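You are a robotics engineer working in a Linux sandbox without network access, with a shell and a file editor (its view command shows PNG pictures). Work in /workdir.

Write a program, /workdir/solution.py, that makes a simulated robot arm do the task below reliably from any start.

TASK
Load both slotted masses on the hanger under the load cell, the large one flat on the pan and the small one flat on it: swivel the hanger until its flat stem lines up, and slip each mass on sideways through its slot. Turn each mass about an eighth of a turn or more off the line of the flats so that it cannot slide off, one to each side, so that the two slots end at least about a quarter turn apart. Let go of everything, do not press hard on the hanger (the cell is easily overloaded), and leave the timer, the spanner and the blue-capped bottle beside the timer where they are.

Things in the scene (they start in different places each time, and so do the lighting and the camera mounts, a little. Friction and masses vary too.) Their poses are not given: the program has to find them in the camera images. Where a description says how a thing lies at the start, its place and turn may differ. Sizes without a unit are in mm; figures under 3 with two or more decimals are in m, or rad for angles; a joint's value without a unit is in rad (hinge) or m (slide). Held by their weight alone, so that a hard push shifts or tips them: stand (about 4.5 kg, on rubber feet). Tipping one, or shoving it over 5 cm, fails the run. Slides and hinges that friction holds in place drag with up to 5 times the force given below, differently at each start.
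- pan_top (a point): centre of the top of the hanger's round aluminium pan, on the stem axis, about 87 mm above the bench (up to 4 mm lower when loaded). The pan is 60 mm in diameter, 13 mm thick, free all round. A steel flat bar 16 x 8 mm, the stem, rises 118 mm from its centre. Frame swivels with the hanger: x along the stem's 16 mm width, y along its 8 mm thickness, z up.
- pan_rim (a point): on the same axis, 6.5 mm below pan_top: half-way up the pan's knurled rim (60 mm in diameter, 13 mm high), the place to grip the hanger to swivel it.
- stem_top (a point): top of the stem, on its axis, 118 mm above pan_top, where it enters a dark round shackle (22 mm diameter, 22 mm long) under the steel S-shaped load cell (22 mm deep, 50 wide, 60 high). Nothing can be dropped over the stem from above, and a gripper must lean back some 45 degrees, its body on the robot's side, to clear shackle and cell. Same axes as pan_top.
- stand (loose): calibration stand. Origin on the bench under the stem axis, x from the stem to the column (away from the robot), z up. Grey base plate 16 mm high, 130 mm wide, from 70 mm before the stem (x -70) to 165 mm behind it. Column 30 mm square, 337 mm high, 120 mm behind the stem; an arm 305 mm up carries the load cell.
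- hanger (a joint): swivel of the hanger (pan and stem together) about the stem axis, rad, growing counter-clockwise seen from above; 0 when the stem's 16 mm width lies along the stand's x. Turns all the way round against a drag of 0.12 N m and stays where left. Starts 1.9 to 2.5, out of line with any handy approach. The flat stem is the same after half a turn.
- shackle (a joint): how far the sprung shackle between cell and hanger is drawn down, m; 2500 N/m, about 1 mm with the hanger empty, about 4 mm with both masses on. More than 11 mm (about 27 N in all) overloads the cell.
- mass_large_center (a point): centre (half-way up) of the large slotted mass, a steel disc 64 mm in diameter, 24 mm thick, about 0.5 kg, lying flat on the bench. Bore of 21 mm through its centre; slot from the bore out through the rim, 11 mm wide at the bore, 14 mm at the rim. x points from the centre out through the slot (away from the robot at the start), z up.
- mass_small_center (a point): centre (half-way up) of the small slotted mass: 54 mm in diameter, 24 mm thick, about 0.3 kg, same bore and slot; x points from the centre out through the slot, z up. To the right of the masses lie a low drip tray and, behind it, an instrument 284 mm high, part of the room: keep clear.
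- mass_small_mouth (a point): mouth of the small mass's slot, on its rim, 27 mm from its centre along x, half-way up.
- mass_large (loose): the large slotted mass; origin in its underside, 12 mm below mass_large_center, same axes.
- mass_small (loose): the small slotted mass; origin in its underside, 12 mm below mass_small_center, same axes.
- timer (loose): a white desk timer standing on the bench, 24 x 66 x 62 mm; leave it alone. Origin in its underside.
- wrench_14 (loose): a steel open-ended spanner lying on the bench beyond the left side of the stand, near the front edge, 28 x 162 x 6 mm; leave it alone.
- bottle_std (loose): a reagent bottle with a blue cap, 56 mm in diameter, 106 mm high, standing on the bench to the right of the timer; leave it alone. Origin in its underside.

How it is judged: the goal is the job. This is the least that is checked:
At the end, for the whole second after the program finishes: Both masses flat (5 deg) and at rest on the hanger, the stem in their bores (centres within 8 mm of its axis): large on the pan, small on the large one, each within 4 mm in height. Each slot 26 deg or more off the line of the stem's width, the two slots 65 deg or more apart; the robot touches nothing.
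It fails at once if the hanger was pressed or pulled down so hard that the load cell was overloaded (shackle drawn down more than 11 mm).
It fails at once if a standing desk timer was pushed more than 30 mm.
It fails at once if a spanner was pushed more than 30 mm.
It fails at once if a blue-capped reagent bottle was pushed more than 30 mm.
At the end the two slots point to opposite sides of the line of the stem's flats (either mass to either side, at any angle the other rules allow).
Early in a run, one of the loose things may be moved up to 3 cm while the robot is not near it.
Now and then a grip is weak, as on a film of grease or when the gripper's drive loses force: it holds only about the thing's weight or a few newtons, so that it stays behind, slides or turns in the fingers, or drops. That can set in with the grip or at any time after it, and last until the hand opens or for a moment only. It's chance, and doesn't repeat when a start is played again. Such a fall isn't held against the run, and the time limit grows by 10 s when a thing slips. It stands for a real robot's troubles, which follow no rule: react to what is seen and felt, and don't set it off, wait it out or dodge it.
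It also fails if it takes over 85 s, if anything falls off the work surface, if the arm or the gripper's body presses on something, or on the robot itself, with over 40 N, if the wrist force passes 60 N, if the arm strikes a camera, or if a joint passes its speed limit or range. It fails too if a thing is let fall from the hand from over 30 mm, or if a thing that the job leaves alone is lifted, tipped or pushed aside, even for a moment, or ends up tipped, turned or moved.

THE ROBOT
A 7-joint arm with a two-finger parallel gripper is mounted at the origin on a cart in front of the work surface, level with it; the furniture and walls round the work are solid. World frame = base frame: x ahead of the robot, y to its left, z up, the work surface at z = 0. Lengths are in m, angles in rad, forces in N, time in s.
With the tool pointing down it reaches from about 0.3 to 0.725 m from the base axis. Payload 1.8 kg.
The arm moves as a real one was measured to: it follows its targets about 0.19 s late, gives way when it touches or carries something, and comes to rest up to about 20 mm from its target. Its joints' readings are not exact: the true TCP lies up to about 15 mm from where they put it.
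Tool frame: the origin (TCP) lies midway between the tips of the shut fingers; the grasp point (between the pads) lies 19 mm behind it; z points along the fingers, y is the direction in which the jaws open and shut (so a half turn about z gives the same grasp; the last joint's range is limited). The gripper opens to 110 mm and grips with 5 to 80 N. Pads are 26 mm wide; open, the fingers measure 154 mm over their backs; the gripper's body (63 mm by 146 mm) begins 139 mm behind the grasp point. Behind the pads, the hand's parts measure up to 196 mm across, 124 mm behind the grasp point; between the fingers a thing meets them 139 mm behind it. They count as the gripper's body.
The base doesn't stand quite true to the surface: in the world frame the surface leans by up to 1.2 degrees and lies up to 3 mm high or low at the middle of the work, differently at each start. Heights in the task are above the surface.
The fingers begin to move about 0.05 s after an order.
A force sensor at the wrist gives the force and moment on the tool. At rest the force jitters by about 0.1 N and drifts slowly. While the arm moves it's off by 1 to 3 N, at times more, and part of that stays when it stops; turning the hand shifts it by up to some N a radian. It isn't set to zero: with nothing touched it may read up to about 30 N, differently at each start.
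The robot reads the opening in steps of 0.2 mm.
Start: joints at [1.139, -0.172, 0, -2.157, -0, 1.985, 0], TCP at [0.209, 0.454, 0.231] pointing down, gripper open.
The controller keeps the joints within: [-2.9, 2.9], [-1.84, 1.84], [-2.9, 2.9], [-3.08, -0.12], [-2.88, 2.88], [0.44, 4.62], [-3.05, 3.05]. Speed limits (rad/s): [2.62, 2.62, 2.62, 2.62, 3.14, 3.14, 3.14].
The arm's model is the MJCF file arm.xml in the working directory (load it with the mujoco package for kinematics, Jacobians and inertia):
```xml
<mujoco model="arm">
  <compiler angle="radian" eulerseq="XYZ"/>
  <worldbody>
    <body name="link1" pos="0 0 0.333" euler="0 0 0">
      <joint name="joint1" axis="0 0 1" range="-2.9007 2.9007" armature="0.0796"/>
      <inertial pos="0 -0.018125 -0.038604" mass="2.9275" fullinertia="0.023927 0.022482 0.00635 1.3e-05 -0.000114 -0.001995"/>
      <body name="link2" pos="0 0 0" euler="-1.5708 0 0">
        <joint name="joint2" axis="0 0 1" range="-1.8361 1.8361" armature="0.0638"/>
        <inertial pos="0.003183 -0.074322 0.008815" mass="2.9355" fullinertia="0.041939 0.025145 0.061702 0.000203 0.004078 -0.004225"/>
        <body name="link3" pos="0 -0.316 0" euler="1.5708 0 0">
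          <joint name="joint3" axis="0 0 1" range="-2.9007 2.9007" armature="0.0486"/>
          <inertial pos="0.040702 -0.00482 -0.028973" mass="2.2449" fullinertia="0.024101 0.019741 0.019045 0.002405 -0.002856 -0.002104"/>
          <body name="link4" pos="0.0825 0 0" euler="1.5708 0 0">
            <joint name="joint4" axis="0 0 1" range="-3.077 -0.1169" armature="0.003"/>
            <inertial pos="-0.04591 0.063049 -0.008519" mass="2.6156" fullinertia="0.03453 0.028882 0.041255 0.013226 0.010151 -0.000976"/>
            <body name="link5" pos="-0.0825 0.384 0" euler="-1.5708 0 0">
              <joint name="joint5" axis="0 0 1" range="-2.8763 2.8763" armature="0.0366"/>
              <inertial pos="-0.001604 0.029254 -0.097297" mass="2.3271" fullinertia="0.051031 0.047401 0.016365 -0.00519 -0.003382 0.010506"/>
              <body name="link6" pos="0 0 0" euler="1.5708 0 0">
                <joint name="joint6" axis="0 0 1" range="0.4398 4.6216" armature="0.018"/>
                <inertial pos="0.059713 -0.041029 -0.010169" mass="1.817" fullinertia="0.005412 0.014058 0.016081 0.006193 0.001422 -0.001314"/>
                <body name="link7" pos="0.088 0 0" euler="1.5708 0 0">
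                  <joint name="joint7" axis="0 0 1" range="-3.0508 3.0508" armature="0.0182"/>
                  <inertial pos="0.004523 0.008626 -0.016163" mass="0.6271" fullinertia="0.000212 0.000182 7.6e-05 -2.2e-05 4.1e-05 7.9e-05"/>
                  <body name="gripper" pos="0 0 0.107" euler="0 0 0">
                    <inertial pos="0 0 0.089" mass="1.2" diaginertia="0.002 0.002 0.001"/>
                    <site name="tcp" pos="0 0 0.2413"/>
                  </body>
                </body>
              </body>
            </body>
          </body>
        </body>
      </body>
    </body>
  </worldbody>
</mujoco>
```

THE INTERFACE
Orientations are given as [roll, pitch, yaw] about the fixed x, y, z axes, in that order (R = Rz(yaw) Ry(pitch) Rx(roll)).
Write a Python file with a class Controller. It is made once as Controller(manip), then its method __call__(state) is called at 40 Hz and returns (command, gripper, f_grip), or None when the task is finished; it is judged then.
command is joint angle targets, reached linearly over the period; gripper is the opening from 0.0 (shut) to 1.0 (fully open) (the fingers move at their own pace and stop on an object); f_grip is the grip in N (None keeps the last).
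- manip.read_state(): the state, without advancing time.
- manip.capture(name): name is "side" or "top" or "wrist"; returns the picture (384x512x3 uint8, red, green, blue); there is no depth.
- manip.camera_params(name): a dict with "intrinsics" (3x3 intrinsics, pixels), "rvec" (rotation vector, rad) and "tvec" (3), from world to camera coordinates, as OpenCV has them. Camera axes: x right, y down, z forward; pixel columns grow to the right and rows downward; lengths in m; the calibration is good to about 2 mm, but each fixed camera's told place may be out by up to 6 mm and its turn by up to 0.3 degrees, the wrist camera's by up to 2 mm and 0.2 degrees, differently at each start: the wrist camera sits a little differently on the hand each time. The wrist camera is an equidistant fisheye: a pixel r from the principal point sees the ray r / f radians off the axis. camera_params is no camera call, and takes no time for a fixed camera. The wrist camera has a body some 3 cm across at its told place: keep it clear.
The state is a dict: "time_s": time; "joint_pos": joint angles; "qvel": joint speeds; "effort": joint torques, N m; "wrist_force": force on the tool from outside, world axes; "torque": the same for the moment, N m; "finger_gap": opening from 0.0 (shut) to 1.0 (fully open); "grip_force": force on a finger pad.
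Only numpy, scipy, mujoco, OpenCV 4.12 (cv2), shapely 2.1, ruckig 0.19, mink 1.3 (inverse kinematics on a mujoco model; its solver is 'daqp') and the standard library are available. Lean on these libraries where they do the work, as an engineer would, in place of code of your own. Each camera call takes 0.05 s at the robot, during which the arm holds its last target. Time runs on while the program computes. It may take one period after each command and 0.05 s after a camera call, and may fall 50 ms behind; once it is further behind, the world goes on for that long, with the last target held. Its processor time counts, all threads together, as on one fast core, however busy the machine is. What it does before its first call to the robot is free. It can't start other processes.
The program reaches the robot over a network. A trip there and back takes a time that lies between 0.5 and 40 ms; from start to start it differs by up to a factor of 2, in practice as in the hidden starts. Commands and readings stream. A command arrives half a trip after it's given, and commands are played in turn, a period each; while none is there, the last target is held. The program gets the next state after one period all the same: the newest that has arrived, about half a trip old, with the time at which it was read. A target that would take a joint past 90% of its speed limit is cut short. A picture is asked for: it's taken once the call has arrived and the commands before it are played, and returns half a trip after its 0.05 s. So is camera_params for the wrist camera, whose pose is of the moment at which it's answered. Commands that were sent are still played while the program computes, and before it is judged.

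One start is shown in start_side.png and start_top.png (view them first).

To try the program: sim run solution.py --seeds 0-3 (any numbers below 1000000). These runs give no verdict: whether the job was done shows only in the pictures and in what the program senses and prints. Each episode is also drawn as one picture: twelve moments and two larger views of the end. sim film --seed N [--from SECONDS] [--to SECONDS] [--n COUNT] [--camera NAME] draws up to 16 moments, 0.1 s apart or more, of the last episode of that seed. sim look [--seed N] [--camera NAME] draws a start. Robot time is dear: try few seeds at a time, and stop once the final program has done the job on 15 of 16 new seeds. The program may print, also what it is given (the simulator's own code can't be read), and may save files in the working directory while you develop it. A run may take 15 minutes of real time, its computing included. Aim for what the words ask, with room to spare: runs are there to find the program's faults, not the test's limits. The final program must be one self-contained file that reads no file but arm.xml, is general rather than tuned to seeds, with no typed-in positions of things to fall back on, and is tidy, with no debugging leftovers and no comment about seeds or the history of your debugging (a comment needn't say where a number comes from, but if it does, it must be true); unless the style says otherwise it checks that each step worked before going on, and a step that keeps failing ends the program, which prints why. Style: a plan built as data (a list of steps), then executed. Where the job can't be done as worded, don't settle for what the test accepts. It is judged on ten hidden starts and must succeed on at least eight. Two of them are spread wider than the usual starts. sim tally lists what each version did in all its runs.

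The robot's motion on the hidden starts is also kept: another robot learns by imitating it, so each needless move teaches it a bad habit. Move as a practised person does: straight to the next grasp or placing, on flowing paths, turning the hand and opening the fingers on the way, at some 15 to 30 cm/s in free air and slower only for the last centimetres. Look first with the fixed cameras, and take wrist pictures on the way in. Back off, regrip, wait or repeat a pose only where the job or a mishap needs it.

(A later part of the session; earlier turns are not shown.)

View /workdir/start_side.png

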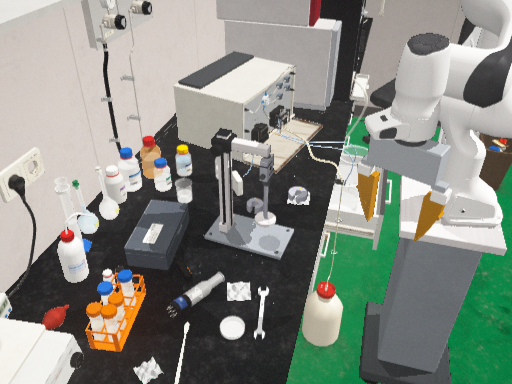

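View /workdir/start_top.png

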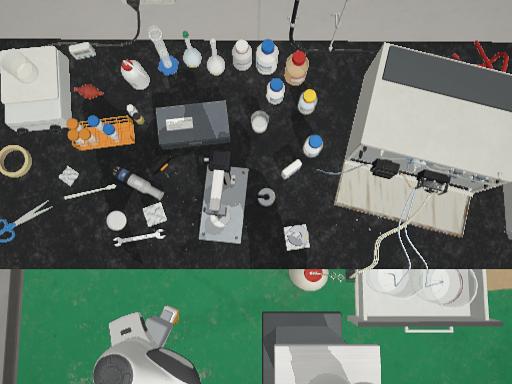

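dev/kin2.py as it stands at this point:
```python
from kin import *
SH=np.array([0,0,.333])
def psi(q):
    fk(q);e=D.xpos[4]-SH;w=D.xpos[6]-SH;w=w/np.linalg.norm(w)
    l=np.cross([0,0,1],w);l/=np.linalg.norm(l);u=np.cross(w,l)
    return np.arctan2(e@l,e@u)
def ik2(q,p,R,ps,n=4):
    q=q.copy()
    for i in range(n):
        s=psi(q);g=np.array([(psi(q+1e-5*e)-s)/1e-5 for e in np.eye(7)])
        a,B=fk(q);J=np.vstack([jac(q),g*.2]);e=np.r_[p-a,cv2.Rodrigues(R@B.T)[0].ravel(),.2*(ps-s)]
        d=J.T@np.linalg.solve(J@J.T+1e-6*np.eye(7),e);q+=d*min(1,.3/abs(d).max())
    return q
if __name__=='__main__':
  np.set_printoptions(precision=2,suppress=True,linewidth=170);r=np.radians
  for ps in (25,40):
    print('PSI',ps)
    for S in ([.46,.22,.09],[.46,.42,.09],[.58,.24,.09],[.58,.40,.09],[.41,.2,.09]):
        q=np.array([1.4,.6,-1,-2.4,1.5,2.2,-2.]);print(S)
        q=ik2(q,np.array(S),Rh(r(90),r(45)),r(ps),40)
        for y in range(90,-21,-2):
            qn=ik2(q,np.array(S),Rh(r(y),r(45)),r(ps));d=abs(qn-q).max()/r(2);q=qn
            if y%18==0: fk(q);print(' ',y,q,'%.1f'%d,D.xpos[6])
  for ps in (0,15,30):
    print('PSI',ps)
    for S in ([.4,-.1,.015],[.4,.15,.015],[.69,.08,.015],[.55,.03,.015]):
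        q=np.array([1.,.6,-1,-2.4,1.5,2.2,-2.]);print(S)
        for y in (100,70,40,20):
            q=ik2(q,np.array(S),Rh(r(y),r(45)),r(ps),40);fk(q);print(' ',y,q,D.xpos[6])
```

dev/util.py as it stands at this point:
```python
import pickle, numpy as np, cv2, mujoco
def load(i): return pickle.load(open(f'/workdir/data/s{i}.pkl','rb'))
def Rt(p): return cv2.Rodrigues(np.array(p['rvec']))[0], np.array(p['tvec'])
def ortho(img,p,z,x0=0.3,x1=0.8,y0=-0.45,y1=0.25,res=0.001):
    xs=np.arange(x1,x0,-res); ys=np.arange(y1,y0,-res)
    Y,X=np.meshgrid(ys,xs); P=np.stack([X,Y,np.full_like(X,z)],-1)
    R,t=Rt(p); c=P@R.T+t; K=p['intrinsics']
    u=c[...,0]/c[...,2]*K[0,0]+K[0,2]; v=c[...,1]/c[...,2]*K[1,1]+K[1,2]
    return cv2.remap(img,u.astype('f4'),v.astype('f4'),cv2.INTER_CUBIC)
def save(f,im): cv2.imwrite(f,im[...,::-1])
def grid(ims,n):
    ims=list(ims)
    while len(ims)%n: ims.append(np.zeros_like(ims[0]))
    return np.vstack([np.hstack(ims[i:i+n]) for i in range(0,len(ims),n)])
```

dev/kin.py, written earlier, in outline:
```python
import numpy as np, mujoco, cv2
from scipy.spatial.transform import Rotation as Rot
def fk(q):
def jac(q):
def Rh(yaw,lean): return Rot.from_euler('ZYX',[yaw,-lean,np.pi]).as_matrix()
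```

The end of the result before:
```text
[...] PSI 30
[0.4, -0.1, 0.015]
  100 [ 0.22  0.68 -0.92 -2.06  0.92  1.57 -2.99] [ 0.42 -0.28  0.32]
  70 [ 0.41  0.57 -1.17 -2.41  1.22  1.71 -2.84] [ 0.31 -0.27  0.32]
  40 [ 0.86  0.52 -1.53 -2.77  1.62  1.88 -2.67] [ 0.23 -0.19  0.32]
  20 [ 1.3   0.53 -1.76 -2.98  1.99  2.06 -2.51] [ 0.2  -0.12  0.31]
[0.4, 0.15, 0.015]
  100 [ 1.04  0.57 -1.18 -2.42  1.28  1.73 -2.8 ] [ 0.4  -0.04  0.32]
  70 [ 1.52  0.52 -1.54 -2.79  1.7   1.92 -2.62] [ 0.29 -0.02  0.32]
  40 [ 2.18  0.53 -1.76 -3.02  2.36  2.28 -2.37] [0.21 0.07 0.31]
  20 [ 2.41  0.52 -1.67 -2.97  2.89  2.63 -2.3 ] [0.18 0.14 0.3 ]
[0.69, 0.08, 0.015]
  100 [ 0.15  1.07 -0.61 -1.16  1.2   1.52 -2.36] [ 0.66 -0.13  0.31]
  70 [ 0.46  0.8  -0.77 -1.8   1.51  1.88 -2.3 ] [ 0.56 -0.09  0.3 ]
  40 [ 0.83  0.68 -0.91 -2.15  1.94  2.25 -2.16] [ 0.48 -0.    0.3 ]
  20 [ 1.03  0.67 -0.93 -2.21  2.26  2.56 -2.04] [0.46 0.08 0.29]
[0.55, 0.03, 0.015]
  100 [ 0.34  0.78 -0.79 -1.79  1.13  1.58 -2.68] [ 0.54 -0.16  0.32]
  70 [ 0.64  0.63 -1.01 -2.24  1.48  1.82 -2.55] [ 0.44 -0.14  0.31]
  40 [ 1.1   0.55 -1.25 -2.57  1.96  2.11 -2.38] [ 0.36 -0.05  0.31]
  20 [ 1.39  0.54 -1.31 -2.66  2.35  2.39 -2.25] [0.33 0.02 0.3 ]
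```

```bash
cd /workdir/dev; cat > kin3.py <<'E'
from kin2 import *
import mink,time
cfg=mink.Configuration(M);ft=mink.FrameTask('tcp','site',position_cost=1.,orientation_cost=.3)
pt=mink.PostureTask(M,cost=np.array([1,4,2,.1,.5,.1,1.])*5e-4)
lim=[mink.ConfigurationLimit(M,min_distance_from_limits=.05)]
NOM=np.array([1.4,.65,-1.25,-2.3,1.7,2.1,-2.1])
def ik3(q,x,post,n=2):
    cfg.update(q);ft.set_target(mink.SE3.from_rotation_and_translation(mink.SO3.from_matrix(Rh(*x[3:5])),np.array(x[:3])));pt.set_target(post)
    for i in range(n):
        v=mink.solve_ik(cfg,[ft,pt],1.,'daqp',damping=1e-5,limits=lim);cfg.integrate_inplace(v*min(1,.3/abs(v).max()),1.)
    return cfg.q.copy()
if __name__=='__main__':
    np.set_printoptions(precision=2,suppress=True,linewidth=170);r=np.radians;L=r(42)
    for S in ([.46,.22,.09],[.46,.42,.09],[.58,.24,.09],[.58,.40,.09],[.41,.2,.09],[.62,.44,.09]):
        q=ik3(NOM,[*S,r(116),L],NOM,60);print(S)
        for y in range(116,1,-2):
            qn=ik3(q,[*S,r(y),L],NOM);d=abs(qn-q).max()/r(2);q=qn
            if y in(114,90,60,40,30,20,10,4): print(' ',y,q,'%.1f'%d,'psi %.0f'%np.degrees(psi(q)),D.xpos[6],'%.2f'%(1e3*np.linalg.norm(fk(q)[0]-S)))
    for S in ([.4,-.1,.015],[.4,.15,.015],[.7,.08,.015],[.55,.03,.015]):
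        q=NOM;print(S)
        for y in (110,90,70,40,20):
            q=ik3(q,[*S,r(y),L],NOM,60);print(' ',y,q,'psi %.0f'%np.degrees(psi(q)),D.xpos[6])
    for S in ([.44,.15,.15],[.45,.33,.15],[.55,.33,.15]):
      q=Q0.copy();a=np.array([.209,.454,.231,1.139,0]);b=np.array([*S,r(80),L]);t=time.time();print(S)
      for i,s in enumerate(np.linspace(0,1,81)):
        qn=ik3(q,a+(b-a)*s,Q0+(NOM-Q0)*s);d=abs(qn-q).max()*80;q=qn
        if i%8==0: print('  ',q,'%.1f'%d)
      print((time.time()-t)/81)
E
python kin3.py
```

```text
[0.46, 0.22, 0.09]
  114 [ 1.15  0.65 -1.24 -2.09  1.18  1.55 -2.62] 0.8 psi 35 [0.49 0.04 0.4 ] 0.00
  90 [ 1.51  0.62 -1.53 -2.41  1.42  1.73 -2.44] 1.0 psi 36 [0.4  0.04 0.39] 0.00
  60 [ 2.04  0.72 -1.81 -2.74  1.8   2.02 -2.1 ] 1.0 psi 41 [0.29 0.08 0.38] 0.00
  40 [ 2.36  0.75 -1.82 -2.83  2.06  2.38 -1.81] 1.2 psi 41 [0.24 0.15 0.36] 0.01
  30 [ 2.46  0.72 -1.77 -2.81  2.17  2.6  -1.66] 1.3 psi 41 [0.22 0.18 0.35] 0.01
  20 [ 2.48  0.67 -1.67 -2.75  2.25  2.82 -1.53] 1.3 psi 38 [0.21 0.22 0.35] 0.00
  10 [ 2.43  0.61 -1.55 -2.66  2.33  3.05 -1.42] 1.3 psi 35 [0.21 0.26 0.34] 0.00
  4 [ 2.36  0.57 -1.45 -2.58  2.38  3.18 -1.38] 1.2 psi 33 [0.21 0.29 0.34] 0.00
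[0.46, 0.42, 0.09]
  114 [ 1.35  0.69 -1.1  -1.96  1.37  1.7  -2.34] 0.9 psi 35 [0.48 0.22 0.39] 0.00
  90 [ 1.73  0.61 -1.32 -2.27  1.61  1.99 -2.15] 1.0 psi 34 [0.39 0.22 0.38] 0.00
  60 [ 2.16  0.63 -1.47 -2.47  1.97  2.42 -1.83] 1.0 psi 36 [0.28 0.28 0.36] 0.00
  40 [ 2.26  0.61 -1.35 -2.42  2.12  2.81 -1.56] 1.2 psi 34 [0.22 0.34 0.35] 0.01
  30 [ 2.21  0.59 -1.21 -2.36  2.13  3.03 -1.39] 1.3 psi 31 [0.2  0.37 0.34] 0.01
  20 [ 2.03  0.52 -0.97 -2.26  2.09  3.29 -1.22] 1.9 psi 24 [0.19 0.41 0.33] 0.00
  10 [ 1.81  0.53 -0.73 -2.06  2.32  3.52 -1.36] 1.9 psi 20 [0.2  0.46 0.34] 0.09
  4 [ 1.77  0.6  -0.72 -1.94  2.5   3.62 -1.46] 1.7 psi 22 [0.21 0.49 0.34] 0.07
[0.58, 0.24, 0.09]
  114 [ 0.75  0.82 -0.93 -1.6   1.21  1.49 -2.46] 1.1 psi 36 [0.6  0.05 0.39] 0.00
  90 [ 1.05  0.67 -1.13 -2.    1.41  1.75 -2.3 ] 0.9 psi 35 [0.51 0.05 0.39] 0.00
  60 [ 1.53  0.62 -1.4  -2.35  1.74  2.11 -2.05] 0.9 psi 35 [0.41 0.1  0.38] 0.00
  40 [ 1.8   0.63 -1.45 -2.45  1.97  2.43 -1.82] 1.0 psi 36 [0.36 0.17 0.36] 0.00
  30 [ 1.87  0.63 -1.41 -2.45  2.06  2.61 -1.69] 1.1 psi 36 [0.34 0.2  0.36] 0.00
  20 [ 1.89  0.62 -1.33 -2.41  2.11  2.81 -1.54] 1.2 psi 35 [0.33 0.24 0.35] 0.01
  10 [ 1.85  0.6  -1.2  -2.34  2.11  3.03 -1.36] 1.3 psi 32 [0.32 0.28 0.34] 0.00
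  4 [ 1.77  0.56 -1.08 -2.3   2.06  3.17 -1.23] 1.5 psi 28 [0.32 0.31 0.33] 0.01
[0.58, 0.4, 0.09]
  114 [ 0.91  0.87 -0.87 -1.49  1.32  1.6  -2.24] 1.2 psi 36 [0.6  0.2  0.39] 0.00
  90 [ 1.22  0.71 -1.03 -1.9   1.52  1.91 -2.1 ] 0.8 psi 34 [0.5  0.2  0.38] 0.00
  60 [ 1.63  0.64 -1.19 -2.18  1.82  2.35 -1.83] 0.9 psi 34 [0.4  0.26 0.36] 0.00
  40 [ 1.78  0.65 -1.15 -2.2   1.96  2.7  -1.56] 1.0 psi 34 [0.34 0.32 0.35] 0.00
  30 [ 1.8   0.66 -1.08 -2.17  1.95  2.88 -1.36] 1.3 psi 33 [0.32 0.35 0.34] 0.01
  20 [ 1.77  0.66 -0.97 -2.14  1.77  3.07 -1.01] 2.7 psi 30 [0.3  0.38 0.32] 0.00
  10 [ 1.89  0.79 -1.06 -2.18  1.32  3.06 -0.32] 3.7 psi 39 [0.28 0.38 0.29] 0.01
  4 [ 1.97  0.91 -1.15 -2.18  1.15  2.96  0.01] 3.0 psi 47 [0.28 0.38 0.29] 0.06
[0.41, 0.2, 0.09]
  114 [ 1.32  0.62 -1.41 -2.26  1.16  1.55 -2.7 ] 0.7 psi 35 [0.45 0.03 0.4 ] 0.00
  90 [ 1.67  0.66 -1.72 -2.56  1.41  1.68 -2.5 ] 0.9 psi 38 [0.36 0.02 0.4 ] 0.00
  60 [ 2.21  0.81 -1.97 -2.9   1.79  1.96 -2.11] 1.2 psi 43 [0.24 0.07 0.38] 0.01
  40 [ 2.6   0.84 -1.96 -3.    2.06  2.37 -1.77] 1.3 psi 44 [0.19 0.12 0.36] 0.01
  30 [ 2.72  0.8  -1.9  -2.98  2.18  2.61 -1.61] 1.4 psi 43 [0.17 0.16 0.35] 0.01
  20 [ 2.76  0.73 -1.81 -2.91  2.28  2.84 -1.47] 1.3 psi 41 [0.15 0.2  0.34] 0.01
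  10 [ 2.72  0.65 -1.69 -2.81  2.36  3.07 -1.36] 1.3 psi 37 [0.15 0.24 0.34] 0.01
  4 [ 2.65  0.6  -1.6  -2.74  2.42  3.19 -1.33] 1.2 psi 34 [0.16 0.27 0.33] 0.00
[0.62, 0.44, 0.09]
  114 [ 0.79  1.   -0.78 -1.19  1.34  1.59 -2.11] 1.7 psi 36 [0.63 0.23 0.38] 0.01
  90 [ 1.1   0.79 -0.91 -1.69  1.51  1.93 -2.  ] 0.9 psi 34 [0.54 0.23 0.37] 0.00
  60 [ 1.47  0.7  -1.04 -1.99  1.77  2.38 -1.73] 0.9 psi 34 [0.43 0.29 0.36] 0.00
  40 [ 1.61  0.72 -1.01 -2.02  1.85  2.72 -1.43] 1.1 psi 34 [0.38 0.35 0.34] 0.00
  30 [ 1.64  0.74 -0.96 -2.    1.77  2.89 -1.17] 1.8 psi 33 [0.36 0.38 0.33] 0.00
  20 [ 1.68  0.78 -0.94 -2.    1.51  3.01 -0.72] 3.2 psi 35 [0.33 0.4  0.3 ] 0.00
  10 [ 1.79  0.91 -1.06 -2.01  1.19  2.96 -0.15] 3.1 psi 44 [0.32 0.4  0.29] 0.05
  4 [ 1.84  0.99 -1.12 -2.    1.02  2.89  0.15] 2.8 psi 49 [0.32 0.41 0.29] 0.08
[0.4, -0.1, 0.015]
  110 [ 0.19  0.62 -0.82 -2.01  0.78  1.63 -3.  ] psi 25 [ 0.45 -0.26  0.33]
  90 [ 0.41  0.7  -1.13 -2.2   1.08  1.59 -2.96] psi 36 [ 0.38 -0.27  0.33]
  70 [ 0.56  0.66 -1.3  -2.43  1.27  1.67 -2.84] psi 36 [ 0.32 -0.25  0.33]
  40 [ 0.96  0.66 -1.58 -2.78  1.65  1.81 -2.61] psi 38 [ 0.24 -0.18  0.32]
  20 [ 1.34  0.7  -1.72 -2.98  2.    1.98 -2.38] psi 40 [ 0.2  -0.11  0.32]
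[0.4, 0.15, 0.015]
  110 [ 1.08  0.66 -1.2  -2.32  1.21  1.66 -2.84] psi 35 [ 0.43 -0.02  0.33]
  90 [ 1.3   0.64 -1.39 -2.56  1.44  1.75 -2.72] psi 36 [ 0.36 -0.02  0.33]
  70 [ 1.61  0.66 -1.58 -2.79  1.73  1.85 -2.55] psi 38 [ 0.29 -0.    0.32]
  40 [ 2.19  0.71 -1.68 -3.02  2.31  2.22 -2.16] psi 41 [0.2  0.08 0.31]
  20 [ 2.42  0.68 -1.56 -2.96  2.69  2.63 -1.94] psi 40 [0.17 0.16 0.29]
[0.7, 0.08, 0.015]
  110 [ 0.08  1.29 -0.7  -0.71  1.24  1.35 -2.31] psi 38 [ 0.7  -0.12  0.31]
  90 [ 0.33  1.   -0.76 -1.39  1.33  1.63 -2.32] psi 36 [ 0.64 -0.11  0.31]
  70 [ 0.55  0.86 -0.87 -1.76  1.54  1.85 -2.24] psi 36 [ 0.57 -0.08  0.31]
  40 [ 0.9   0.76 -0.99 -2.1   1.9   2.23 -2.04] psi 35 [0.49 0.01 0.3 ]
  20 [ 1.07  0.74 -0.98 -2.16  2.13  2.54 -1.86] psi 34 [0.47 0.09 0.29]
[0.55, 0.03, 0.015]
  110 [ 0.4   0.87 -0.86 -1.67  1.09  1.5  -2.75] psi 35 [ 0.58 -0.14  0.33]
  90 [ 0.55  0.78 -0.99 -1.97  1.29  1.63 -2.64] psi 36 [ 0.51 -0.15  0.33]
  70 [ 0.77  0.7  -1.13 -2.24  1.51  1.79 -2.52] psi 36 [ 0.44 -0.12  0.32]
  40 [ 1.2   0.65 -1.33 -2.56  1.94  2.08 -2.28] psi 36 [ 0.36 -0.04  0.31]
  20 [ 1.46  0.64 -1.35 -2.64  2.27  2.37 -2.1 ] psi 36 [0.34 0.03 0.3 ]
[0.44, 0.15, 0.15]
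   [ 1.14 -0.17  0.   -2.16  0.    1.99  0.  ] 0.1
   [ 1.14 -0.29 -0.07 -2.32 -0.01  2.1  -0.09] 1.5
   [ 1.13 -0.4  -0.14 -2.46 -0.03  2.21 -0.18] 1.3
   [ 1.08 -0.49 -0.19 -2.58 -0.03  2.31 -0.3 ] 1.4
   [ 0.99 -0.57 -0.23 -2.69  0.01  2.39 -0.47] 1.9
   [ 0.89 -0.61 -0.27 -2.76  0.09  2.47 -0.68] 2.4
   [ 0.79 -0.62 -0.31 -2.81  0.22  2.51 -0.95] 2.8
   [ 0.69 -0.59 -0.35 -2.82  0.38  2.52 -1.24] 3.0
   [ 0.6  -0.52 -0.4  -2.79  0.55  2.49 -1.54] 2.9
   [ 0.53 -0.42 -0.48 -2.72  0.7   2.41 -1.81] 2.5
   [ 0.53 -0.29 -0.61 -2.62  0.8   2.3  -2.04] 2.1
0.00025046313250506365
[0.45, 0.33, 0.15]
   [ 1.14 -0.17  0.   -2.16  0.    1.99  0.  ] 0.1
   [ 1.15 -0.24 -0.06 -2.27 -0.01  2.1  -0.07] 1.2
   [ 1.16 -0.3  -0.14 -2.37 -0.02  2.22 -0.15] 1.2
   [ 1.16 -0.35 -0.21 -2.46 -0.02  2.33 -0.24] 1.1
   [ 1.14 -0.38 -0.27 -2.54  0.01  2.45 -0.36] 1.4
   [ 1.11 -0.39 -0.32 -2.6   0.08  2.55 -0.52] 1.8
   [ 1.09 -0.39 -0.37 -2.64  0.2   2.64 -0.73] 2.3
   [ 1.09 -0.37 -0.44 -2.66  0.38  2.71 -0.99] 2.9
   [ 1.09 -0.33 -0.51 -2.65  0.62  2.72 -1.3 ] 3.2
   [ 1.1  -0.26 -0.59 -2.61  0.87  2.68 -1.62] 3.0
   [ 1.11 -0.18 -0.71 -2.55  1.06  2.58 -1.88] 2.4
0.00026834452593768083
[0.55, 0.33, 0.15]
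   [ 1.14 -0.17  0.   -2.16  0.    1.99  0.  ] 0.1
   [ 1.14 -0.23 -0.07 -2.25 -0.01  2.1  -0.09] 1.2
   [ 1.15 -0.27 -0.16 -2.34 -0.02  2.22 -0.19] 1.2
   [ 1.14 -0.29 -0.24 -2.4  -0.    2.33 -0.31] 1.3
   [ 1.13 -0.3  -0.32 -2.45  0.05  2.44 -0.46] 1.6
   [ 1.12 -0.28 -0.39 -2.49  0.14  2.54 -0.65] 2.1
   [ 1.13 -0.24 -0.48 -2.49  0.3   2.61 -0.89] 2.6
   [ 1.16 -0.19 -0.59 -2.46  0.51  2.63 -1.17] 3.0
   [ 1.21 -0.1  -0.72 -2.4   0.76  2.59 -1.47] 3.0
   [ 1.32  0.03 -0.93 -2.31  1.01  2.47 -1.75] 2.7
   [ 1.5   0.38 -1.29 -2.2   1.37  2.11 -2.01] 5.2
0.0002466837565104167
```

```bash
cd /workdir/dev; python - <<'E'
from kin3 import *
np.set_printoptions(precision=2,suppress=True,linewidth=170);r=np.radians
for S in ([.44,.15,.15],[.45,.33,.15],[.55,.33,.15]):
    q1=ik3(NOM,[*S,r(80),r(42)],NOM,60);print(S,q1)
    for s in np.linspace(0,1,9):
        p,R=fk(Q0+(q1-Q0)*s);print('  ',p,R[:,2],R[:,1])
E
(cat kin.py | sed '/^if __name__/,$d' | sed 's#/workdir/##'; sed -n '2,/^if __name__/p' kin3.py | sed '$d'; cat <<'E'
import pickle
def mj(s): s=np.clip(s,0,1);return s**3*(10-15*s+6*s*s)
class Controller:
    def __init__(s,m): s.m=m;s.g=s.run();s.log=[];s.pics=[]
    def __call__(s,st):
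        s.st=st
        c=next(s.g,None)
        if c is None:
            pickle.dump((s.log,s.pics),open('data/e1.pkl','wb'));return None
        s.log.append((st,c));return c,s.gap,40
    def pic(s,n='wrist'):
        a=s.m.read_state();im=s.m.capture(n);b=s.m.read_state();s.pics.append((im,s.m.camera_params(n),a,b))
    def go(s,x,T,w=.8,pic=True):
        a=s.x;s.x=np.array(x);n=int(T*40)
        for i in range(n+int(w*40)):
            s.q=ik3(s.q,a+(s.x-a)*mj((i+1)/n),NOM);yield s.q
        if pic:s.pic()
    def run(s):
        r=np.radians;L=r(42);S=np.array([.551,.254,0]);s.gap=.8
        def at(y,b,z,c=S): return [c[0]-b*np.cos(r(y)),c[1]-b*np.sin(r(y)),z,r(y),L]
        s.x=np.array(at(80,.09,.13));s.q=ik3(NOM,s.x,NOM,60);q0=s.st['joint_pos']
        for i in range(120): yield q0+(s.q-q0)*mj(i/90)
        s.pic();s.pic('side');s.pic('top')
        yield from s.go(at(80,.055,.10),1)
        yield from s.go(at(55,.055,.10),1)
        yield from s.go(at(20,.055,.10),1.4)
        s.pic('side');s.pic('top')
        for d in ([0,0,.002],[0,0,.002],[0,.002,0],[0,.002,0],[-.002,0,0],[-.002,0,0]):
            yield from s.go(s.x+np.r_[d,0,0],.1,.7,False)
        A=np.array([.495,.08,0])
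        yield from s.go(at(60,.07,.12,A),1.5)
        yield from s.go(at(60,.035,.06,A),1)
        s.gap=0
        yield from s.go(at(60,.035,.06,A),.3)
        s.pic('side');s.pic('top')
E
) > e1.py; cd ..; sim run dev/e1.py --seeds 0
```

```text
[0.44, 0.15, 0.15] [ 1.71  0.72 -1.94 -2.55  1.36  1.6  -2.36]
   [0.21 0.45 0.23] [-0.  0. -1.] [ 0.91 -0.42 -0.  ]
   [0.21 0.4  0.16] [-0.26 -0.07 -0.96] [ 0.9  -0.38 -0.21]
   [0.2  0.35 0.11] [-0.47 -0.05 -0.88] [ 0.83 -0.37 -0.42]
   [0.2  0.31 0.07] [-0.6   0.04 -0.8 ] [ 0.74 -0.35 -0.57]
   [0.22 0.27 0.05] [-0.64  0.19 -0.74] [ 0.68 -0.31 -0.66]
   [0.25 0.24 0.05] [-0.58  0.36 -0.74] [ 0.69 -0.26 -0.67]
   [0.3  0.22 0.06] [-0.42  0.51 -0.76] [ 0.79 -0.21 -0.58]
   [0.37 0.18 0.09] [-0.17  0.61 -0.77] [ 0.92 -0.19 -0.35]
   [0.44 0.15 0.15] [ 0.12  0.66 -0.74] [ 0.98 -0.17 -0.  ]
[0.45, 0.33, 0.15] [ 2.07  0.69 -1.82 -2.5   1.58  1.88 -2.06]
   [0.21 0.45 0.23] [-0.  0. -1.] [ 0.91 -0.42 -0.  ]
   [0.19 0.43 0.16] [-0.25 -0.03 -0.97] [ 0.9  -0.37 -0.22]
   [0.17 0.4  0.11] [-0.43 -0.01 -0.9 ] [ 0.85 -0.35 -0.4 ]
   [0.17 0.39 0.08] [-0.54  0.07 -0.84] [ 0.78 -0.33 -0.53]
   [0.19 0.37 0.05] [-0.57  0.19 -0.8 ] [ 0.74 -0.3  -0.6 ]
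   [0.24 0.36 0.04] [-0.5   0.32 -0.8 ] [ 0.76 -0.27 -0.59]
   [0.3  0.35 0.04] [-0.36  0.45 -0.82] [ 0.84 -0.23 -0.49]
   [0.37 0.34 0.08] [-0.14  0.57 -0.81] [ 0.94 -0.19 -0.3 ]
   [0.45 0.33 0.15] [ 0.12  0.66 -0.74] [ 0.98 -0.17 -0.  ]
[0.55, 0.33, 0.15] [ 1.59  0.62 -1.46 -2.19  1.52  1.9  -2.04]
   [0.21 0.45 0.23] [-0.  0. -1.] [ 0.91 -0.42 -0.  ]
   [0.21 0.44 0.18] [-0.22  0.01 -0.98] [ 0.9  -0.38 -0.2 ]
   [0.22 0.43 0.15] [-0.38  0.07 -0.92] [ 0.86 -0.34 -0.38]
   [0.24 0.42 0.12] [-0.47  0.17 -0.87] [ 0.81 -0.3  -0.5 ]
   [0.27 0.42 0.1 ] [-0.49  0.29 -0.82] [ 0.79 -0.26 -0.56]
   [0.32 0.41 0.08] [-0.42  0.42 -0.8 ] [ 0.81 -0.22 -0.54]
   [0.39 0.39 0.08] [-0.29  0.53 -0.79] [ 0.87 -0.19 -0.45]
   [0.47 0.36 0.1 ] [-0.11  0.62 -0.78] [ 0.95 -0.18 -0.27]
   [0.55 0.33 0.15] [ 0.12  0.66 -0.74] [ 0.98 -0.17 -0.  ]
seed 0: ran (21.17 s)
  peaks (forces smoothed over 0.04 s; joint_speed as a share of its limit): {'wrist_N': 1.89, 'joint_speed': 0.61}
seed 0 drawn, picture: /workdir/pics/film_25_0.png
1 run
```

```bash
cd /workdir/dev; python - <<'E'
from util import *
from kin import *
log,pics=pickle.load(open('../data/e1.pkl','rb'))
save('/tmp/z0.png',grid([cv2.resize(p[0],None,fx=1.3,fy=1.3) for p in pics],3)[:1500])
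np.set_printoptions(precision=1,suppress=True,linewidth=200)
for k,(st,c) in enumerate(log):
    if k%8==0: print('%.2f'%st['time_s'],fk(c)[0]*1e3,(fk(st['joint_pos'])[0]-fk(c)[0])*1e3,(st['joint_pos']-c)*1e3,st['wrist_force'])
print([(p[2]['time_s'],p[3]['time_s']) for p in pics])
try:
  import matplotlib;print('mpl')
except: pass
E
```

View /tmp/z0.png

```text
0.00 [208.8 453.2 229.9] [0. 0. 0.] [0. 0. 0. 0. 0. 0. 0.] [  5.6  10.9 -18.2]
0.19 [209.5 451.4 226.9] [-0.8  1.6  2.6] [-1.2 -4.9  9.3  0.1 -8.6  1.7 14.1] [  5.5  11.2 -18.1]
0.39 [213.1 440.7 210.5] [-4.  10.5 16.7] [ -8.4 -32.   62.1   1.1 -59.   11.7  97.1] [  4.   11.1 -17. ]
0.59 [219.7 418.6 178.3] [-7.9 24.7 36. ] [ -23.7  -78.   145.3    0.7 -129.4   33.6  222.5] [  2.5  11.9 -18. ]
0.79 [231.1 389.  138.9] [-11.4  33.6  45.3] [ -39.3 -122.3  221.     0.3 -194.6   55.   332. ] [  3.5  12.6 -18.5]
0.99 [256.2 358.  103.6] [-24.2  34.9  40.2] [ -51.7 -150.5  276.5    2.9 -243.7   69.1  411.8] [  4.8  12.7 -18.6]
1.19 [306.2 324.4  79.7] [-50.3  35.9  24.8] [ -60.1 -158.7  304.1    5.6 -265.9   77.7  446.8] [  6.3  11.7 -18.9]
1.39 [377.4 282.   73. ] [-75.5  42.5   3.3] [ -65.6 -151.1  299.5    5.9 -257.7   77.7  431. ] [  6.   13.2 -19.9]
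1.59 [449.5 233.9  85.7] [-79.8  47.5 -18. ] [ -67.7 -136.   262.     4.7 -222.6   69.3  369.9] [  5.   12.5 -18. ]
1.79 [502.2 193.5 108.3] [-60.1  39.9 -27.3] [ -63.1 -117.2  196.9    4.6 -168.3   56.8  275.8] [  3.6  10.7 -19.4]
1.99 [528.9 171.1 125.2] [-31.1  21.7 -19.4] [ -49.9  -92.1  119.1    5.6 -105.5   43.8  167.2] [  6.3  10.5 -17.1]
2.19 [535.3 165.4 130. ] [-7.8  4.6 -5.2] [-33.4 -63.1  53.9   6.4 -51.7  33.5  75. ] [  4.7  10.2 -17.5]
2.39 [535.4 165.4 130. ] [ 0.5 -0.9 -0.3] [-21.8 -44.3  28.5   6.4 -28.7  30.3  36. ] [  5.2  10.3 -18.1]
2.59 [535.4 165.4 130. ] [ 0.5  0.4 -1.8] [-16.2 -35.7  27.2   6.4 -24.6  30.3  30.6] [  5.1  10.8 -17.9]
2.79 [535.4 165.4 130. ] [ 0.3  0.5 -2.6] [-15.  -32.5  27.1   6.4 -23.9  30.3  29.7] [  5.5  10.9 -18. ]
2.99 [535.4 165.4 130. ] [ 0.4  0.2 -2.5] [-15.  -32.4  26.5   6.3 -23.9  30.3  29.3] [  5.4  10.6 -17.9]
3.42 [535.9 168.1 127.6] [-0.  -2.6 -0.1] [-14.3 -33.6  17.7   6.6 -29.9  24.8  29.2] [  5.4  10.8 -17.8]
3.62 [537.6 177.8 119.2] [ -1.3 -10.8   8.6] [ -8.6 -35.6 -14.7   5.5 -45.5   3.8  28.2] [  5.   10.3 -18.4]
3.83 [539.8 190.3 108.3] [ -4.  -13.4  16.6] [  0.1 -34.2 -42.8   1.9 -52.6 -24.2  27.2] [  6.6   9.9 -17.2]
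4.03 [541.2 198.4 101.2] [-6.7 -5.5 13.9] [  6.5 -25.5 -35.9  -0.9 -41.4 -31.   26.9] [  4.9  11.9 -17.5]
4.22 [541.4 199.8 100. ] [-7.5  3.1  4.9] [  8.2 -14.5 -11.   -1.3 -24.3 -16.1  26.7] [  5.6  10.4 -17.8]
4.42 [541.4 199.8 100. ] [-7.6  4.7  1.9] [  8.3 -11.1  -3.9  -1.3 -20.5 -10.4  26.7] [  5.1  10.7 -17.8]
4.62 [541.4 199.8 100. ] [-7.2  4.4  1.8] [  8.3 -11.1  -4.   -1.3 -20.3  -9.   26.7] [  5.3  10.6 -17.8]
4.83 [541.4 199.8 100. ] [-7.2  4.3  1.8] [  8.3 -11.1  -4.   -1.3 -20.3  -8.9  26.7] [  5.3  10.8 -17.9]
5.03 [541.4 199.8 100. ] [-7.2  4.3  1.8] [  8.2 -11.   -3.9  -1.3 -20.4  -9.   26.6] [  5.3  10.8 -17.8]
5.32 [539.7 200.6 100. ] [-5.3  3.6  1.8] [-34.3  -6.   23.   29.6 -40.6 -32.9   9.6] [  5.4  10.8 -18. ]
5.52 [533.5 203.1 100. ] [ 4.1 -0.5  0.7] [-182.9   -4.9  115.9  119.7 -101.6  -97.7  -55.5] [  5.6  10.  -17. ]
5.72 [525.5 206.4 100. ] [11.5 -3.3 -0.3] [-271.8  -28.1  153.6  154.6 -141.3 -135.8 -122.3] [  6.5   8.6 -16.8]
5.92 [520.3 208.6 100. ] [ 8.3  3.5 -0.7] [-199.4  -43.5  102.6  103.6 -106.8 -106.9 -110.5] [  6.1  10.3 -16.6]
6.12 [519.5 208.9 100. ] [-1.8  9.4 -4.1] [-66.1 -32.6  44.5  33.  -37.3 -34.6 -50.6] [  4.5  11.7 -17.8]
6.32 [519.5 208.9 100. ] [-6.   8.3 -5.2] [-19.5 -24.8  22.4   7.9 -16.1  -9.3 -25.8] [  4.7  10.7 -17.4]
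6.52 [519.5 208.9 100. ] [-4.5  4.7 -3.5] [-19.  -24.7  14.6   5.4 -15.5  -8.9 -24.6] [  5.   10.3 -17.9]
6.72 [519.5 208.9 100. ] [-4.1  4.3 -3.2] [-19.  -24.7  13.5   5.3 -15.3  -8.9 -24.2] [  5.5  10.8 -17.7]
6.92 [519.5 208.9 100. ] [-4.1  4.3 -3.2] [-19.  -24.7  13.5   5.3 -15.3  -9.  -24.1] [  5.4  10.9 -17.7]
7.21 [518.8 209.8 100. ] [-3.4  3.5 -3.1] [-41.7 -28.8  19.7  14.9 -30.6 -25.8 -39.4] [  5.4  11.  -17.7]
7.41 [516.1 213.4 100. ] [ 0.8 -0.3 -2.7] [-124.1  -41.5   37.2   44.9  -78.7  -91.6  -95.5] [  5.6  10.9 -17.5]
7.61 [511.4 219.5 100. ] [ 6.  -3.5 -2.8] [-192.9  -51.6   29.5   56.1 -121.  -174.3 -164.3] [  6.   10.1 -18.5]
7.81 [506.1 226.4 100. ] [ 7.2 -2.3 -4.9] [-178.5  -39.   -11.    26.1 -120.8 -227.2 -198.9] [  6.7  11.4 -18.6]
8.01 [501.8 232.  100. ] [ 4.9 -0.1 -3.5] [ -90.8   -8.2  -56.6  -15.7  -85.  -212.6 -170.3] [  5.8  10.3 -17.7]
8.21 [499.6 234.8 100. ] [-2.5 -0.5 -5.7] [ -17.5   17.2  -49.1  -35.5  -43.9 -138.7  -93.3] [  3.9  11.9 -17.3]
8.41 [499.3 235.2 100. ] [-5.  -0.  -5.4] [  4.5  26.1 -13.  -24.2 -18.2 -60.6 -22.7] [  5.4  10.9 -17.5]
8.61 [499.3 235.2 100. ] [-4.1 -0.5 -4.2] [  4.8  20.9  -4.3 -16.9 -10.2 -35.   -8.5] [  5.8  10.3 -18.1]
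8.81 [499.3 235.2 100. ] [-4.9 -0.9 -5.1] [  4.9  12.4  -4.3 -16.6  -9.3 -29.2  -8.2] [  6.1  10.6 -18. ]
9.01 [499.3 235.2 100. ] [-5.3 -0.8 -5.5] [  4.9   9.6  -4.3 -16.6  -9.4 -28.1  -8.2] [  5.9  10.6 -17.7]
9.21 [499.3 235.2 100.2] [-5.3 -0.8 -5.7] [  4.    9.9  -3.3 -16.5  -8.3 -28.5  -8.8] [  5.8  10.5 -17.8]
9.64 [499.3 235.2 102. ] [-5.1 -1.  -7.3] [ -3.9   9.    4.7 -14.4   2.8 -27.8 -19.3] [  6.3  10.1 -17.6]
9.84 [499.3 235.2 102. ] [-4.7 -0.7 -6.8] [ -4.    7.8   4.6 -13.    3.4 -25.6 -19.5] [  5.9  10.5 -17.6]
10.04 [499.3 235.2 102. ] [-4.7 -0.7 -6.8] [ -4.    7.6   4.6 -12.9   3.5 -25.5 -19. ] [  5.8  10.5 -17.7]
10.24 [499.3 235.2 102.2] [-4.7 -0.7 -7. ] [ -4.9   8.    5.5 -12.8   4.5 -25.9 -19.5] [  5.9  10.4 -17.6]
10.44 [499.3 235.2 104. ] [-4.6 -0.8 -8.6] [-12.7   7.2  13.5 -10.7  15.8 -25.5 -29.1] [  5.7  10.9 -17.6]
10.64 [499.3 235.2 104. ] [-4.1 -0.7 -8.1] [-12.7   6.1  12.9  -9.5  16.3 -23.9 -27.5] [  5.9  10.3 -17.7]
10.84 [499.3 235.2 104. ] [-4.1 -0.6 -8.1] [-12.8   5.9  12.9  -9.4  16.4 -23.8 -26.7] [  5.9  10.5 -17.8]
11.04 [499.3 235.4 104. ] [-4.1 -0.9 -8.1] [-12.6   6.   12.4  -9.8  16.4 -24.2 -26.9] [  5.8  10.6 -17.7]
11.24 [499.3 237.2 104. ] [-4.  -2.4 -7.9] [-11.5   7.6   7.8 -12.9  16.1 -28.4 -28.5] [  5.8  10.7 -17.9]
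11.44 [499.3 237.2 104. ] [-3.3 -1.3 -7. ] [-11.5   7.9   7.8 -10.6  16.  -27.7 -27.4] [  5.8  10.4 -18.2]
11.64 [499.3 237.2 104. ] [-3.1 -1.2 -6.8] [-11.5   7.9   7.8 -10.3  16.  -27.5 -27.3] [  5.6  10.5 -17.7]
11.84 [499.3 237.4 104. ] [-3.1 -1.4 -6.8] [-11.3   8.    7.3 -10.6  16.  -27.8 -27.6] [  5.7  10.5 -17.9]
12.04 [499.3 239.2 104. ] [-3.  -3.1 -6.6] [-10.1   9.7   2.7 -13.8  15.7 -31.7 -29.3] [  5.6  10.4 -18. ]
12.24 [499.3 239.2 104. ] [-2.3 -2.  -5.7] [ -9.7   9.9   2.7 -11.5  15.6 -30.4 -28. ] [  5.9  10.8 -18. ]
12.44 [499.3 239.2 104. ] [-2.2 -1.9 -5.5] [ -9.6   9.9   2.7 -11.2  15.6 -30.1 -27.9] [  5.6  10.8 -17.8]
12.64 [499.1 239.2 104. ] [-2.  -1.9 -5.5] [-10.7   9.9   3.2 -10.7  15.4 -30.2 -27.9] [  5.8  10.7 -17.7]
12.84 [497.3 239.2 104. ] [-0.4 -1.8 -5.5] [-19.    8.7   7.7  -6.3  13.6 -30.2 -28.9] [  5.7  10.6 -17.7]
13.04 [497.3 239.2 104. ] [-1.3 -0.4 -5.3] [-14.2   8.4   7.7  -6.3  13.7 -27.1 -26.5] [  6.   10.5 -17.5]
13.24 [497.3 239.2 104. ] [-1.5 -0.1 -5.2] [-13.2   8.4   7.7  -6.3  13.7 -26.7 -26. ] [  6.   10.5 -17.7]
13.44 [497.1 239.2 104. ] [-1.3 -0.1 -5.2] [-14.3   8.3   8.2  -5.8  13.5 -26.8 -26.1] [  5.8  10.6 -17.7]
13.64 [495.3 239.2 104. ] [ 0.4 -0.1 -5.2] [-22.8   7.2  12.7  -1.4  11.7 -27.1 -27.1] [  5.8  10.3 -18. ]
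13.84 [495.3 239.2 104. ] [-0.4  1.1 -4.9] [-18.4   7.1  12.7  -1.4  11.8 -24.2 -24.8] [  5.7  10.4 -17.7]
14.04 [495.3 239.2 104. ] [-0.6  1.4 -4.9] [-17.5   7.1  12.7  -1.3  11.8 -23.8 -24.3] [  5.8  10.7 -17.7]
14.24 [495.3 239.2 104. ] [-0.6  1.4 -4.9] [-17.5   7.1  12.7  -1.3  11.8 -23.7 -24.3] [  5.9  10.7 -17.7]
14.44 [494.4 233.3 104.4] [ 0.4  7.3 -5.3] [-29.5  -0.1  44.6  19.2  18.6   9.7  -0.9] [  5.9  10.6 -17.8]
14.64 [490.3 208.  106.3] [ 5.4 28.4 -4.6] [-44.7 -40.8 149.4  93.3  65.5 159.7  88.1] [  5.8  11.3 -17.9]
14.84 [483.1 163.  109.5] [ 9.9 55.9 -6.6] [ 51.6 -93.1 206.3 126.7 147.7 324.1 194.6] [  4.6  13.5 -19.1]
15.04 [474.4 108.8 113.5] [11.7 68.1 -8.6] [269.3 -70.9 126.5  36.6 223.6 388.2 272.1] [  4.   11.2 -17.8]
15.24 [466.6  60.2 117. ] [ 9.5 61.2 -8.8] [380.8  -5.2 -14.6 -83.  212.7 314.9 269.6] [  7.4  12.3 -18.6]
15.44 [461.6  29.5 119.3] [ 1.6 36.5 -8. ] [ 297.4   19.2  -85.3 -122.4  138.   182.8  176.7] [  6.7   9.6 -16.7]
15.64 [460.   19.6 120. ] [-1.3  7.9 -4.3] [130.4  10.6 -60.4 -74.5  59.   79.9  75.7] [  7.    8.3 -17.6]
15.84 [460.   19.4 120. ] [-0.1 -3.6 -2.7] [ 33.   -3.3 -20.8 -29.9  23.   34.6  25.7] [  5.9  10.4 -17.8]
16.04 [460.   19.4 120. ] [ 0.9 -0.8 -3.1] [ 24.2  -4.3  -8.8 -20.8  20.6  28.8  21.4] [  6.1  10.5 -17.5]
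16.24 [460.   19.4 120. ] [ 0.8  0.5 -3.8] [ 24.2  -4.3  -5.3 -19.5  20.5  28.7  21.4] [  5.5  10.7 -17.7]
16.44 [460.   19.4 120. ] [ 0.8  0.5 -3.8] [ 24.2  -4.3  -5.3 -19.5  20.4  28.7  21.4] [  5.4  10.7 -17.7]
16.73 [460.3  19.9 119. ] [ 0.5  0.  -2.8] [ 25.1  -3.4  -9.1 -19.2  17.9  26.5  22.2] [  5.5  10.9 -17.6]
16.93 [463.5  25.4 108.1] [-2.9 -4.9  7.6] [ 37.    7.3 -51.5 -17.2  -9.8   1.   31.7] [  6.1   9.9 -17.5]
17.13 [469.6  36.   87.2] [-12.4  -8.5  20.4] [  59.8   27.2 -113.1  -17.7  -60.   -46.6   47.6] [  5.2  11.1 -15.4]
17.33 [475.2  45.7  67.9] [-15.1  -7.1  20.1] [  70.7   35.7 -121.5  -23.4  -63.7  -58.9   50.8] [  5.7  10.7 -18. ]
17.53 [477.4  49.6  60.2] [-14.   -0.2   6.2] [ 52.5  31.  -65.  -23.2 -32.4 -36.3  40. ] [  6.2  12.1 -20.2]
17.73 [477.5  49.7  60. ] [-12.3   4.4  -3.5] [ 29.5  26.1 -18.2 -17.6 -11.4 -20.1  30.9] [  5.3  11.4 -18.2]
17.93 [477.5  49.7  60. ] [-10.8   3.9  -3.3] [ 23.4  22.3 -13.7 -14.4 -10.4 -17.9  29.4] [  5.5  11.2 -17.4]
18.13 [477.5  49.7  60. ] [-10.    3.7  -2.7] [ 21.5  19.3 -13.7 -13.5 -10.4 -17.2  28.7] [  5.4  10.9 -17.6]
18.33 [477.5  49.7  60. ] [-9.9  3.8 -2.6] [ 21.4  18.6 -13.7 -13.5 -10.4 -17.1  28.6] [  5.7  10.8 -17.7]
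18.62 [477.5  49.7  60. ] [-9.9  3.8 -2.6] [ 21.4  18.6 -13.7 -13.5 -10.4 -17.1  28.6] [  5.6  10.9 -17.8]
18.82 [477.5  49.7  60. ] [-9.9  3.8 -2.6] [ 21.4  18.6 -13.7 -13.5 -10.4 -17.1  28.6] [  5.7  10.8 -17.7]
19.02 [477.5  49.7  60. ] [-9.9  3.8 -2.6] [ 21.4  18.6 -13.7 -13.5 -10.4 -17.1  28.6] [  5.6  10.8 -17.7]
19.23 [477.5  49.7  60. ] [-9.9  3.8 -2.6] [ 21.4  18.6 -13.7 -13.5 -10.4 -17.1  28.6] [  5.6  10.8 -17.5]
19.43 [477.5  49.7  60. ] [-9.9  3.8 -2.6] [ 21.4  18.6 -13.7 -13.5 -10.4 -17.1  28.6] [  5.6  10.9 -17.6]
[(2.9917, 3.0583), (3.0833, 3.15), (3.15, 3.225), (5.025, 5.0917), (6.9167, 6.9833), (9.2083, 9.275), (9.3, 9.3667), (9.3667, 9.4417), (16.5417, 16.6083), (18.4333, 18.5), (19.625, 19.6917), (19.7167, 19.7833), (19.7833, 19.8583)]
```

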